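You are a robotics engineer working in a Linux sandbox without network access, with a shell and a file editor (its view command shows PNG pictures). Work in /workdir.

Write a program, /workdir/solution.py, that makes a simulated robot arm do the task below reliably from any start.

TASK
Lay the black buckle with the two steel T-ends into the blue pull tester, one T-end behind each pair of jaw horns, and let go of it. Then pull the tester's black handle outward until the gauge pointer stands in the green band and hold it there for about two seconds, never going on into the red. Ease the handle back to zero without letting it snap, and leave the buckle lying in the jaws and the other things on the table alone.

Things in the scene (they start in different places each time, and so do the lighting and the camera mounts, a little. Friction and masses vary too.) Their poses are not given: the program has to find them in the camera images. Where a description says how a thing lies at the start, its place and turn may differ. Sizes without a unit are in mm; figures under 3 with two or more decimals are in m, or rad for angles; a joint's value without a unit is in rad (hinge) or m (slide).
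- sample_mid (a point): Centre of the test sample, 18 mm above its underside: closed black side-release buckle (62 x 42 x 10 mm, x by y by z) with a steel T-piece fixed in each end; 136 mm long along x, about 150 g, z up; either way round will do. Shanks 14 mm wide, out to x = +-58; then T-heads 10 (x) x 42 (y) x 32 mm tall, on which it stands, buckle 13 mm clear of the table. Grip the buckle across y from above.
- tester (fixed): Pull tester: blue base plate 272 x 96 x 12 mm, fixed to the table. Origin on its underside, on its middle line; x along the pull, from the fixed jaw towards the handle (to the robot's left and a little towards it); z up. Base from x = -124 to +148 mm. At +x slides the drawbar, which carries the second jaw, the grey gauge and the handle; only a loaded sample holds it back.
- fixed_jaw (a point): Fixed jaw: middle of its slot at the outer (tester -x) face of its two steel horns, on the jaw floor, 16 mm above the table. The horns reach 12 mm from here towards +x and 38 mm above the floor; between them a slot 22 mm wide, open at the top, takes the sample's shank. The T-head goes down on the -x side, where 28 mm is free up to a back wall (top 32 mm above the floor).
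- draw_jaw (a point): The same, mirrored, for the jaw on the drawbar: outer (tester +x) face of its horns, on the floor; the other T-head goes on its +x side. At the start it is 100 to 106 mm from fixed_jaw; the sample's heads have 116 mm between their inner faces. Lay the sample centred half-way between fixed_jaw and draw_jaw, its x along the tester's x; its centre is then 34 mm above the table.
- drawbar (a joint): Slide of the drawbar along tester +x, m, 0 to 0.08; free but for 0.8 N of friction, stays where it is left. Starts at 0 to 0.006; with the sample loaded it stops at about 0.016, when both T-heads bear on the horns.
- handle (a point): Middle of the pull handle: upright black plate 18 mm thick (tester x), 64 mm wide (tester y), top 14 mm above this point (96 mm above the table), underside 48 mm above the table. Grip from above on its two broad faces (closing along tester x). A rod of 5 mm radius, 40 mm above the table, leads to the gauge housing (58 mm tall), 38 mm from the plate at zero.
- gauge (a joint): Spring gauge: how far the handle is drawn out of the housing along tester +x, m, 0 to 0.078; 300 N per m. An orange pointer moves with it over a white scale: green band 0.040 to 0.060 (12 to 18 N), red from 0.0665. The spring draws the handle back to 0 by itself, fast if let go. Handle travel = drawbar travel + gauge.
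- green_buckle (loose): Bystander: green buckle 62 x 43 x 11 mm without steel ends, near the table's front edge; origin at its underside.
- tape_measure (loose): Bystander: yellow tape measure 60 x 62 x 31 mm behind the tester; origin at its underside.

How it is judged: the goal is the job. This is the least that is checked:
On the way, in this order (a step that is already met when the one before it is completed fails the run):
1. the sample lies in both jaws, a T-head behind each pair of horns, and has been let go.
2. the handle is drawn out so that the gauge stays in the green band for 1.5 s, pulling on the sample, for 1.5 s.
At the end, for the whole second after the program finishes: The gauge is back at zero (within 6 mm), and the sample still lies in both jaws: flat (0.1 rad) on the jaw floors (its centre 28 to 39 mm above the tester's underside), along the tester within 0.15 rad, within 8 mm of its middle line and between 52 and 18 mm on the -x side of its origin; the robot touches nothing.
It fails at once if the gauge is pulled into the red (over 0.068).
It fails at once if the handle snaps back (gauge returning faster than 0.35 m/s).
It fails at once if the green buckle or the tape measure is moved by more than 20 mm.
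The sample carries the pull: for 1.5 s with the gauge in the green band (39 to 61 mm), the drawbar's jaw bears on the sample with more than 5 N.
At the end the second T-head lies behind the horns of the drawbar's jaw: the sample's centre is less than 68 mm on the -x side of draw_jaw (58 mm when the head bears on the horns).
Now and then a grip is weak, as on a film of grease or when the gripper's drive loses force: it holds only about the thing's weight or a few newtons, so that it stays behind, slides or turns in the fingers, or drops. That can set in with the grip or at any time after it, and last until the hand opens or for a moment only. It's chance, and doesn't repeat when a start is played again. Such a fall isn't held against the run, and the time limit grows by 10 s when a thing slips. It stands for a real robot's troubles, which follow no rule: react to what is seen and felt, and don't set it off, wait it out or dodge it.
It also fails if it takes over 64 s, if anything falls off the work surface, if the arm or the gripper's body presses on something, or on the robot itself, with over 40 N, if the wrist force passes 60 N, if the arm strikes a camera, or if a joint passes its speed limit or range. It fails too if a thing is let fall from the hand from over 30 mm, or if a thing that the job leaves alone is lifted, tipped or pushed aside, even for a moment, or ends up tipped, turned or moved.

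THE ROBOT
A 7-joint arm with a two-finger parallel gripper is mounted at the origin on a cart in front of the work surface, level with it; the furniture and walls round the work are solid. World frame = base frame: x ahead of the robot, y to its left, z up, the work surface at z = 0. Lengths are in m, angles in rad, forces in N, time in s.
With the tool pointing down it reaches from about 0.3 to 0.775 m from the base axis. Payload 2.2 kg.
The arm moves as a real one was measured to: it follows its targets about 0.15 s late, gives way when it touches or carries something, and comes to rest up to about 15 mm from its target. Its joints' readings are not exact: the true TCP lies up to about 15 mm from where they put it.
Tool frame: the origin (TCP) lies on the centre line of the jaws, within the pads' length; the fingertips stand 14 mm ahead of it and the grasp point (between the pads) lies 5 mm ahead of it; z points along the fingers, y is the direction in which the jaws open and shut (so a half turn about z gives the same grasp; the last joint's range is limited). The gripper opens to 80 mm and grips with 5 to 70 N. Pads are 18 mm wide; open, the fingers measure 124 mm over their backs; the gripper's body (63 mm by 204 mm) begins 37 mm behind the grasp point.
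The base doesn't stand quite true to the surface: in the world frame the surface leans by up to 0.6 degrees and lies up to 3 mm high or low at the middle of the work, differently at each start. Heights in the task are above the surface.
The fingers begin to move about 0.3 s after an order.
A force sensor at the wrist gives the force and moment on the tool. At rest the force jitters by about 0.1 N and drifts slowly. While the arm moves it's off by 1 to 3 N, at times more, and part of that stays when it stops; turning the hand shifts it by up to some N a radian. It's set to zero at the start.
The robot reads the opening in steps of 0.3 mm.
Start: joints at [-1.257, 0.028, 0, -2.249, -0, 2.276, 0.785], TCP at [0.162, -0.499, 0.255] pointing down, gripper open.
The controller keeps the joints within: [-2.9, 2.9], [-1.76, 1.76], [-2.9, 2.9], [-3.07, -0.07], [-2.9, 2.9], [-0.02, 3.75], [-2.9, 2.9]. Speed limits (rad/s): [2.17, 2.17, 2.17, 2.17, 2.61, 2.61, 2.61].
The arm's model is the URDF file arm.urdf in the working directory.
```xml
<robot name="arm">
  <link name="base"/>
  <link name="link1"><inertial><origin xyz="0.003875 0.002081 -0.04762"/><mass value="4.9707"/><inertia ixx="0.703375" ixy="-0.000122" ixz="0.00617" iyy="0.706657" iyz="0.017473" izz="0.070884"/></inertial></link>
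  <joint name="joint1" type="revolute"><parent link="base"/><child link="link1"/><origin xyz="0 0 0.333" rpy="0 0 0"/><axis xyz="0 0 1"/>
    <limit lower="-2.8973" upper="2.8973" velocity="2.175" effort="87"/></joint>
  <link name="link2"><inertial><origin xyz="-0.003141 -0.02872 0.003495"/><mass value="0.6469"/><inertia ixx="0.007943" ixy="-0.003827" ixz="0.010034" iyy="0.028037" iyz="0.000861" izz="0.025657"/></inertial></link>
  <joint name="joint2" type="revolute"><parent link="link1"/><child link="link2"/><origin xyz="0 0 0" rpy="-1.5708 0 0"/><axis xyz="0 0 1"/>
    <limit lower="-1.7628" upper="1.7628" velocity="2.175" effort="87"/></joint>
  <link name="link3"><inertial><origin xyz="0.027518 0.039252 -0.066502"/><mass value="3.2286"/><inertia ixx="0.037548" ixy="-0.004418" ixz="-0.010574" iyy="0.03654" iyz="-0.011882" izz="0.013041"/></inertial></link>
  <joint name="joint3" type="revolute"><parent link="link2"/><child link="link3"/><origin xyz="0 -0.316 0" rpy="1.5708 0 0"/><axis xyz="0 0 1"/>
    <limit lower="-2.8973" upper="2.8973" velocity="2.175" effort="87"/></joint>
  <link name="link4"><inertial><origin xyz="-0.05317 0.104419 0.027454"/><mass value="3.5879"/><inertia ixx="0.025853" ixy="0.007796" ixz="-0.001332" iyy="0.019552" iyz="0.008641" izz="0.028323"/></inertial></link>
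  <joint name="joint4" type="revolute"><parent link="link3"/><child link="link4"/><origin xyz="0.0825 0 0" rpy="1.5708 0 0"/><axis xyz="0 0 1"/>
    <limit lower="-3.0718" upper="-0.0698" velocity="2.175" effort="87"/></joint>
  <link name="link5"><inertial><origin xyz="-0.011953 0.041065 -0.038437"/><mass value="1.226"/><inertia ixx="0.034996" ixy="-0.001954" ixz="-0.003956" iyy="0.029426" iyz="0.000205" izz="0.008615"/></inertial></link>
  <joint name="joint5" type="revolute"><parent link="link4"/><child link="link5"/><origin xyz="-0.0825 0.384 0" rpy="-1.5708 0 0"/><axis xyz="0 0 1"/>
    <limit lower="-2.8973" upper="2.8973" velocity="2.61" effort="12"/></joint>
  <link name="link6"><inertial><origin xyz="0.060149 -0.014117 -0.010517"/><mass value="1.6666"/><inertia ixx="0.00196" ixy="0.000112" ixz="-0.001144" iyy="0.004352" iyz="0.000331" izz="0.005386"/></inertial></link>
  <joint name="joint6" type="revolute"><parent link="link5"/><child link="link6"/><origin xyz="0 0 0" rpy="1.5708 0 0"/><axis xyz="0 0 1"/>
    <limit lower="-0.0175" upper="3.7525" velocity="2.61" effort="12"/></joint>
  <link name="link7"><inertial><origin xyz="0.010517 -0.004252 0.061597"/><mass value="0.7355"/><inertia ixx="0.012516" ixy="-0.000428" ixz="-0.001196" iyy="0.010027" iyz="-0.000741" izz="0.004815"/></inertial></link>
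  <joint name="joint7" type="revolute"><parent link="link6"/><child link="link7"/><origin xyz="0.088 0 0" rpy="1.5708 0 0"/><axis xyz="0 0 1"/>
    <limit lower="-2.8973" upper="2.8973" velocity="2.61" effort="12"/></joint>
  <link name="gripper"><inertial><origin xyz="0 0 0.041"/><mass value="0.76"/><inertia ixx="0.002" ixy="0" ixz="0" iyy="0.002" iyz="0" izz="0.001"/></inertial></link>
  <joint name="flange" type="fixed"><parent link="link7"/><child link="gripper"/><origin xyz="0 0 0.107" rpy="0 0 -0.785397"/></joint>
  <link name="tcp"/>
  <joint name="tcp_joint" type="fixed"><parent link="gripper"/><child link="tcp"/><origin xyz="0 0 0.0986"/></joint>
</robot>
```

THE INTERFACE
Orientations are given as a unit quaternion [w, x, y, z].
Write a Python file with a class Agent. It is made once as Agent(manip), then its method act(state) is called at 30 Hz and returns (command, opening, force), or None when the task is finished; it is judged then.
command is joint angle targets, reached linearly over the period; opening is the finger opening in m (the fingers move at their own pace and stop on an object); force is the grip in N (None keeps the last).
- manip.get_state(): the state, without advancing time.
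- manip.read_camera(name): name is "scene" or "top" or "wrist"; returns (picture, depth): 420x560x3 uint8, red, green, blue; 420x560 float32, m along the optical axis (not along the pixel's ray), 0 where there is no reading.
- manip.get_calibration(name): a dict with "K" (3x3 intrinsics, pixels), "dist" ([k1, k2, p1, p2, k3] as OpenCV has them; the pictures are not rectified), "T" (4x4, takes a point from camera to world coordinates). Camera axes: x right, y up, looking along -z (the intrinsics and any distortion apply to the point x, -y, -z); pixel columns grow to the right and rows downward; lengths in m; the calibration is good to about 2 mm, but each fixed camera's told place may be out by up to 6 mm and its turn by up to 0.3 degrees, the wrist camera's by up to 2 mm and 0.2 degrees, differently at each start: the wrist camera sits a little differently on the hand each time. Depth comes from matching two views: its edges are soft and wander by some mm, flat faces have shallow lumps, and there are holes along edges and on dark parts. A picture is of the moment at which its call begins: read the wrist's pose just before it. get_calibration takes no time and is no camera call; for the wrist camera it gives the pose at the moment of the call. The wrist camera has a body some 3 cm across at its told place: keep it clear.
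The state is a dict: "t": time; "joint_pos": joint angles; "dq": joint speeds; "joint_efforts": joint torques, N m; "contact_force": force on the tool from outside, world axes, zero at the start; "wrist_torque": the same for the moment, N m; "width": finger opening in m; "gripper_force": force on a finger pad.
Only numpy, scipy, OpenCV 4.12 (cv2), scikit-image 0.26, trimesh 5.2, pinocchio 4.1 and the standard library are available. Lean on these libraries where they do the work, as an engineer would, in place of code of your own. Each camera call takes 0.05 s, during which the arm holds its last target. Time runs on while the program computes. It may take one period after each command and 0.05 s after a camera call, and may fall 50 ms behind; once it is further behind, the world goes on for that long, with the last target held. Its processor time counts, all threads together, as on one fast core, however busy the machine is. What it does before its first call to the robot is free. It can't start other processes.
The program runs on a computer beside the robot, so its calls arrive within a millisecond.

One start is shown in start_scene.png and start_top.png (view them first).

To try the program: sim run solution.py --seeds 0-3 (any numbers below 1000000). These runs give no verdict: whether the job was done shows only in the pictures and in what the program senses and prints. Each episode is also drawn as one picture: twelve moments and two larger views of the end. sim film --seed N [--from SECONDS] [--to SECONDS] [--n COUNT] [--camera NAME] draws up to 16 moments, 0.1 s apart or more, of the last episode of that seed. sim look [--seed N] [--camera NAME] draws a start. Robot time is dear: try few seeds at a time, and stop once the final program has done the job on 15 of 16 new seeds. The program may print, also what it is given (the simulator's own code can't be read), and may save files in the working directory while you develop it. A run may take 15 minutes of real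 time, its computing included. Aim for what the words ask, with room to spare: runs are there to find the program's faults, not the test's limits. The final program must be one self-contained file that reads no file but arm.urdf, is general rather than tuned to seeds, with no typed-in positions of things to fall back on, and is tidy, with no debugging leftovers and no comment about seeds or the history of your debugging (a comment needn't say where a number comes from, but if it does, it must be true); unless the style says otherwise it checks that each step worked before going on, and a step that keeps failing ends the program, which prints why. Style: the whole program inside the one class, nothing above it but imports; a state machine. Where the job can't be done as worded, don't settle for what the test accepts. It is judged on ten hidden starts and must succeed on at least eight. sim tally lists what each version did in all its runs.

View /workdir/start_scene.png

View /workdir/start_top.png

```bash
cd /workdir; ls -la; sim --help; sim run --help; sim look --help; sim film --help; nproc
```

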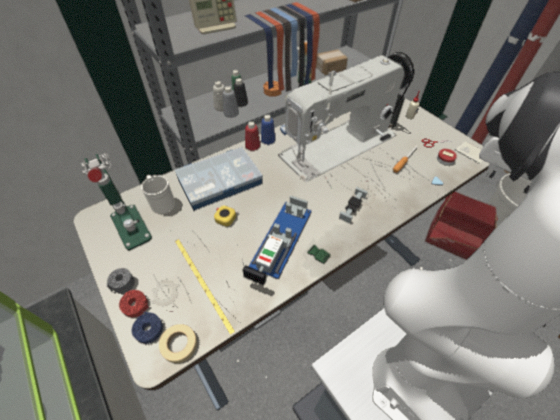

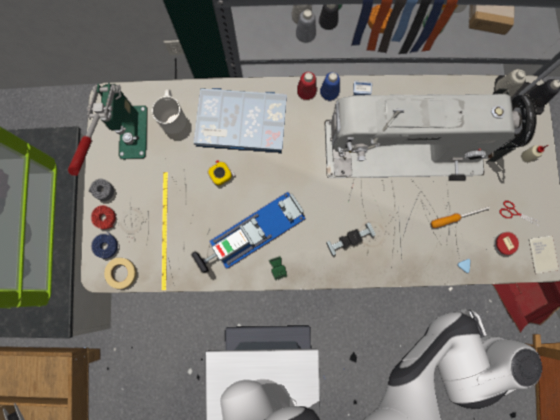

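```text
total 696
drwxr-xr-x  3 agent agent   4096 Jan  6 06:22 .
drwxr-xr-x 23 root  root    4096 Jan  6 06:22 ..
-rw-r--r--  1 agent agent   3571 Jan  1  1970 arm.urdf
drwxr-xr-x  2 agent agent   4096 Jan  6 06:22 pics
-rw-r--r--  1 agent agent 399784 Jan  1  1970 start_scene.png
-rw-r--r--  1 agent agent 292556 Jan  1  1970 start_top.png
usage: sim [-h] {run,look,film,tally} ...

positional arguments:
  {run,look,film,tally}

options:
  -h, --help            show this help message and exit
usage: sim run [-h] [--seeds SEEDS] [--film] program

positional arguments:
  program

options:
  -h, --help     show this help message and exit
  --seeds SEEDS
  --film
usage: sim look [-h] [--seed SEED] [--camera CAMERA]

options:
  -h, --help       show this help message and exit
  --seed SEED
  --camera CAMERA
usage: sim film [-h] [--seed SEED] [--from START] [--to STOP] [--n N]
                [--camera CAMERA]

options:
  -h, --help       show this help message and exit
  --seed SEED
  --from START
  --to STOP
  --n N
  --camera CAMERA
4
```

```bash
cd /workdir; for s in 1 2 3 4 5 6; do sim look --seed $s --camera top; done; sim look --seed 1 --camera wrist; ls pics
cat > probe0.py <<'E'
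import numpy as np, pickle
class Agent:
    def __init__(s, m): s.m=m
    def act(s, st):
        d={'st':st}
        for n in ('scene','top','wrist'):
            d[n]=(s.m.get_calibration(n),)+tuple(s.m.read_camera(n))
            print(n,d[n][0])
        print(st)
        pickle.dump(d,open('p0.pkl','wb'))
        return None
E
sim run probe0.py --seeds 1
```

```text
picture: /workdir/pics/look_1.png
picture: /workdir/pics/look_2.png
picture: /workdir/pics/look_3.png
picture: /workdir/pics/look_4.png
picture: /workdir/pics/look_5.png
picture: /workdir/pics/look_6.png
picture: /workdir/pics/look_7.png
look_1.png
look_2.png
look_3.png
look_4.png
look_5.png
look_6.png
look_7.png
seed 1: ran (1.45 s)
  peaks (forces smoothed over 0.04 s; joint_speed as a share of its limit): {'wrist_N': 0.09, 'joint_speed': 0.0}
  printed:
    scene {'K': array([[331.17588498,   0.        , 282.33397958],
           [  0.        , 331.17588498, 211.04998632],
           [  0.        ,   0.        ,   1.        ]]), 'dist': array([-0.02357194,  0.        ,  0.        ,  0.        ,  0.        ]), 'T': array([[-5.60686534e-01,  6.43430240e-01, -5.21179563e-01,
             2.90401227e-02],
           [-8.28028029e-01, -4.35354742e-01,  3.53321145e-01,
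             3.35220772e-01],
           [ 4.39514933e-04,  6.29653694e-01,  7.76875815e-01,
             8.48594216e-01],
           [ 0.00000000e+00,  0.00000000e+00,  0.00000000e+00,
             1.00000000e+00]])}
    top {'K': array([[486.70067807,   0.        , 273.63717585],
           [  0.        , 486.70067807, 213.25132225],
           [  0.        ,   0.        ,   1.        ]]), 'dist': array([-0.11549327,  0.        ,  0.        ,  0.        ,  0.        ]), 'T': array([[-0.01914301,  0.99350861, -0.1121347 ,  0.36097328],
           [-0.99980396, -0.01845458,  0.00717424, -0.02641637],
           [ 0.00505827,  0.11225006,  0.99366712,  1.37512265],
           [ 0.        ,  0.        ,  0.        ,  1.        ]])}
    wrist {'K': array([[442.3092922 ,   0.        , 281.18860352],
           [  0.        , 442.3092922 , 207.2946911 ],
           [  0.        ,   0.        ,   1.        ]]), 'dist': array([-0.02734902,  0.        ,  0.        ,  0.        ,  0.        ]), 'T': array([[-9.51605421e-01,  2.86599580e-01,  1.10940539e-01,
             1.71805155e-01],
           [-3.07321453e-01, -8.88379707e-01, -3.41079200e-01,
            -5.77154397e-01],
           [ 8.04168243e-04, -3.58667223e-01,  9.33465145e-01,
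             3.32787132e-01],
           [ 0.00000000e+00,  0.00000000e+00,  0.00000000e+00,
             1.00000000e+00]])}
    {'t': 0.0, 'joint_pos': array([-1.25709861e+00,  3.15242002e-02,  1.01558310e-04, -2.24823294e+00,
           -3.64328590e-06,  2.27640225e+00,  7.85396698e-01]), 'dq': array([-0.00264244,  0.00043589,  0.0030525 ,  0.0025514 ,  0.00191496,
            0.00269457,  0.00102815]), 'joint_efforts': array([  0.22590184, -30.05865702,   0.28271518,  21.36619567,
             0.48529746,   2.40818362,  -0.08901535]), 'contact_force': array([0., 0., 0.]), 'wrist_torque': array([ 0.00252793, -0.00578379,  0.00171119]), 'gripper_force': 0.0, 'width': 0.08063999999999999}
1 run
```

```bash
cd /workdir; python3 -c "
import cv2,numpy as np
ims=[cv2.imread(f'pics/look_{i}.png') for i in range(1,8)]
print([i.shape for i in ims])
cv2.imwrite('m.png',np.vstack([np.hstack(ims[0:3]),np.hstack(ims[3:6])]))
"; ls; ls pics
```

View /workdir/m.png

View /workdir/pics/look_7.png

```text
[(420, 560, 3), (420, 560, 3), (420, 560, 3), (420, 560, 3), (420, 560, 3), (420, 560, 3), (420, 560, 3)]
arm.urdf
m.png
p0.pkl
pics
probe0.py
start_scene.png
start_top.png
look_1.png
look_2.png
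look_3.png
look_4.png
look_5.png
look_6.png
look_7.png
```

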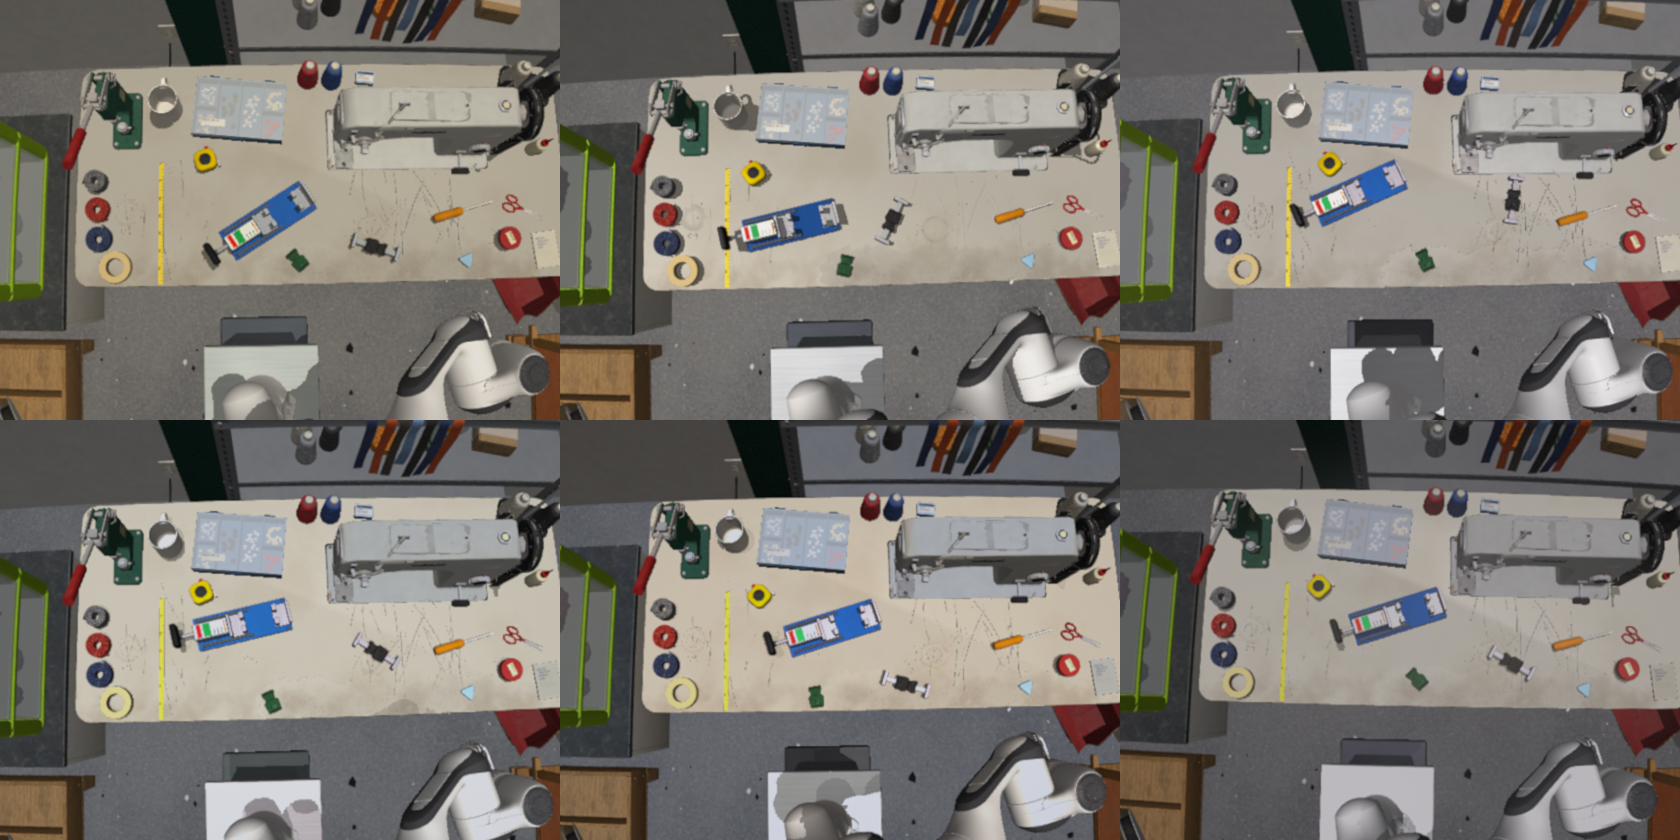

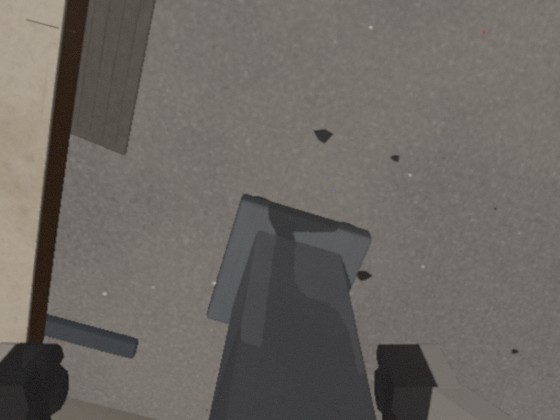

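```bash
cd /workdir; cat > lib.py <<'E'
import numpy as np, cv2, pickle, pinocchio as pin
np.set_printoptions(precision=4,suppress=True,linewidth=160)
M=pin.buildModelFromUrdf('arm.urdf'); D=M.createData(); F=M.getFrameId('tcp')
def fk(q):
    pin.framesForwardKinematics(M,D,np.array(q)); return D.oMf[F].homogeneous.copy()
def cloud(cal,dep):
    v,u=np.mgrid[:420,:560]
    n=cv2.undistortPoints(np.stack([u,v],-1).reshape(-1,1,2).astype(float),cal['K'],cal['dist']).reshape(420,560,2)
    p=np.stack([n[...,0]*dep,-n[...,1]*dep,-dep],-1)
    return p@cal['T'][:3,:3].T+cal['T'][:3,3]
def proj(cal,P):
    p=(P-cal['T'][:3,3])@cal['T'][:3,:3]; x=p[...,0]/-p[...,2]; y=-p[...,1]/-p[...,2]
    f=1+cal['dist'][0]*(x*x+y*y); K=cal['K']
    return np.stack([K[0,0]*x*f+K[0,2],K[1,1]*y*f+K[1,2]],-1)
def hviz(z,ok,lo=-.01,hi=.1):
    im=cv2.applyColorMap(np.clip((z-lo)/(hi-lo)*255,0,255).astype(np.uint8),cv2.COLORMAP_TURBO); im[~ok]=0; return im
E
python3 -c "
from lib import *
d=pickle.load(open('p0.pkl','rb'))
T=fk(d['st']['joint_pos']);print(T);print(np.linalg.inv(T)@d['wrist'][0]['T'])
cal,im,dep=d['top'];P=cloud(cal,dep)
a=np.hstack([im[...,::-1],hviz(P[...,2],dep>0)])
cal,im,dep=d['scene'];P2=cloud(cal,dep)
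b=np.hstack([im[...,::-1],hviz(P2[...,2],dep>0)])
cv2.imwrite('m.png',cv2.resize(np.vstack([a,b]),None,fx=1.6,fy=1.6))
for u,v in [(375,245),(400,165),(460,170),(400,140),(400,110),(500,105),(340,130),(240,140),(205,160),(211,254),(300,195),(300,280),(110,100),(80,150),(165,105)]: print(u,v,P[v,u])
"
```

View /workdir/m.png

```text
[[ 0.3087 -0.9512 -0.001   0.162 ]
 [-0.9512 -0.3087  0.0032 -0.4993]
 [-0.0034 -0.     -1.      0.253 ]
 [ 0.      0.      0.      1.    ]]
[[-0.0014  0.9347  0.3555  0.0768]
 [ 1.      0.0016 -0.0002  0.0147]
 [-0.0008  0.3555 -0.9347 -0.0801]
 [ 0.      0.      0.      1.    ]]
375 245 [ 0.4191 -0.318   0.0213]
400 165 [ 0.6512 -0.4072 -0.0036]
460 170 [ 0.625  -0.5676  0.0436]
400 140 [ 0.7207 -0.4058  0.0164]
400 110 [ 0.7154 -0.3295  0.3051]
500 105 [ 0.7327 -0.5786  0.2921]
340 130 [ 0.6937 -0.2014  0.2197]
240 140 [0.7234 0.0552 0.0311]
205 160 [0.6666 0.1542 0.0347]
211 254 [0.4007 0.1306 0.0982]
300 195 [ 0.5645 -0.1115  0.018 ]
300 280 [ 0.3261 -0.107  -0.0051]
110 100 [0.7869 0.3718 0.2115]
80 150 [0.6762 0.4702 0.1475]
165 105 [0.8413 0.2766 0.0055]
```

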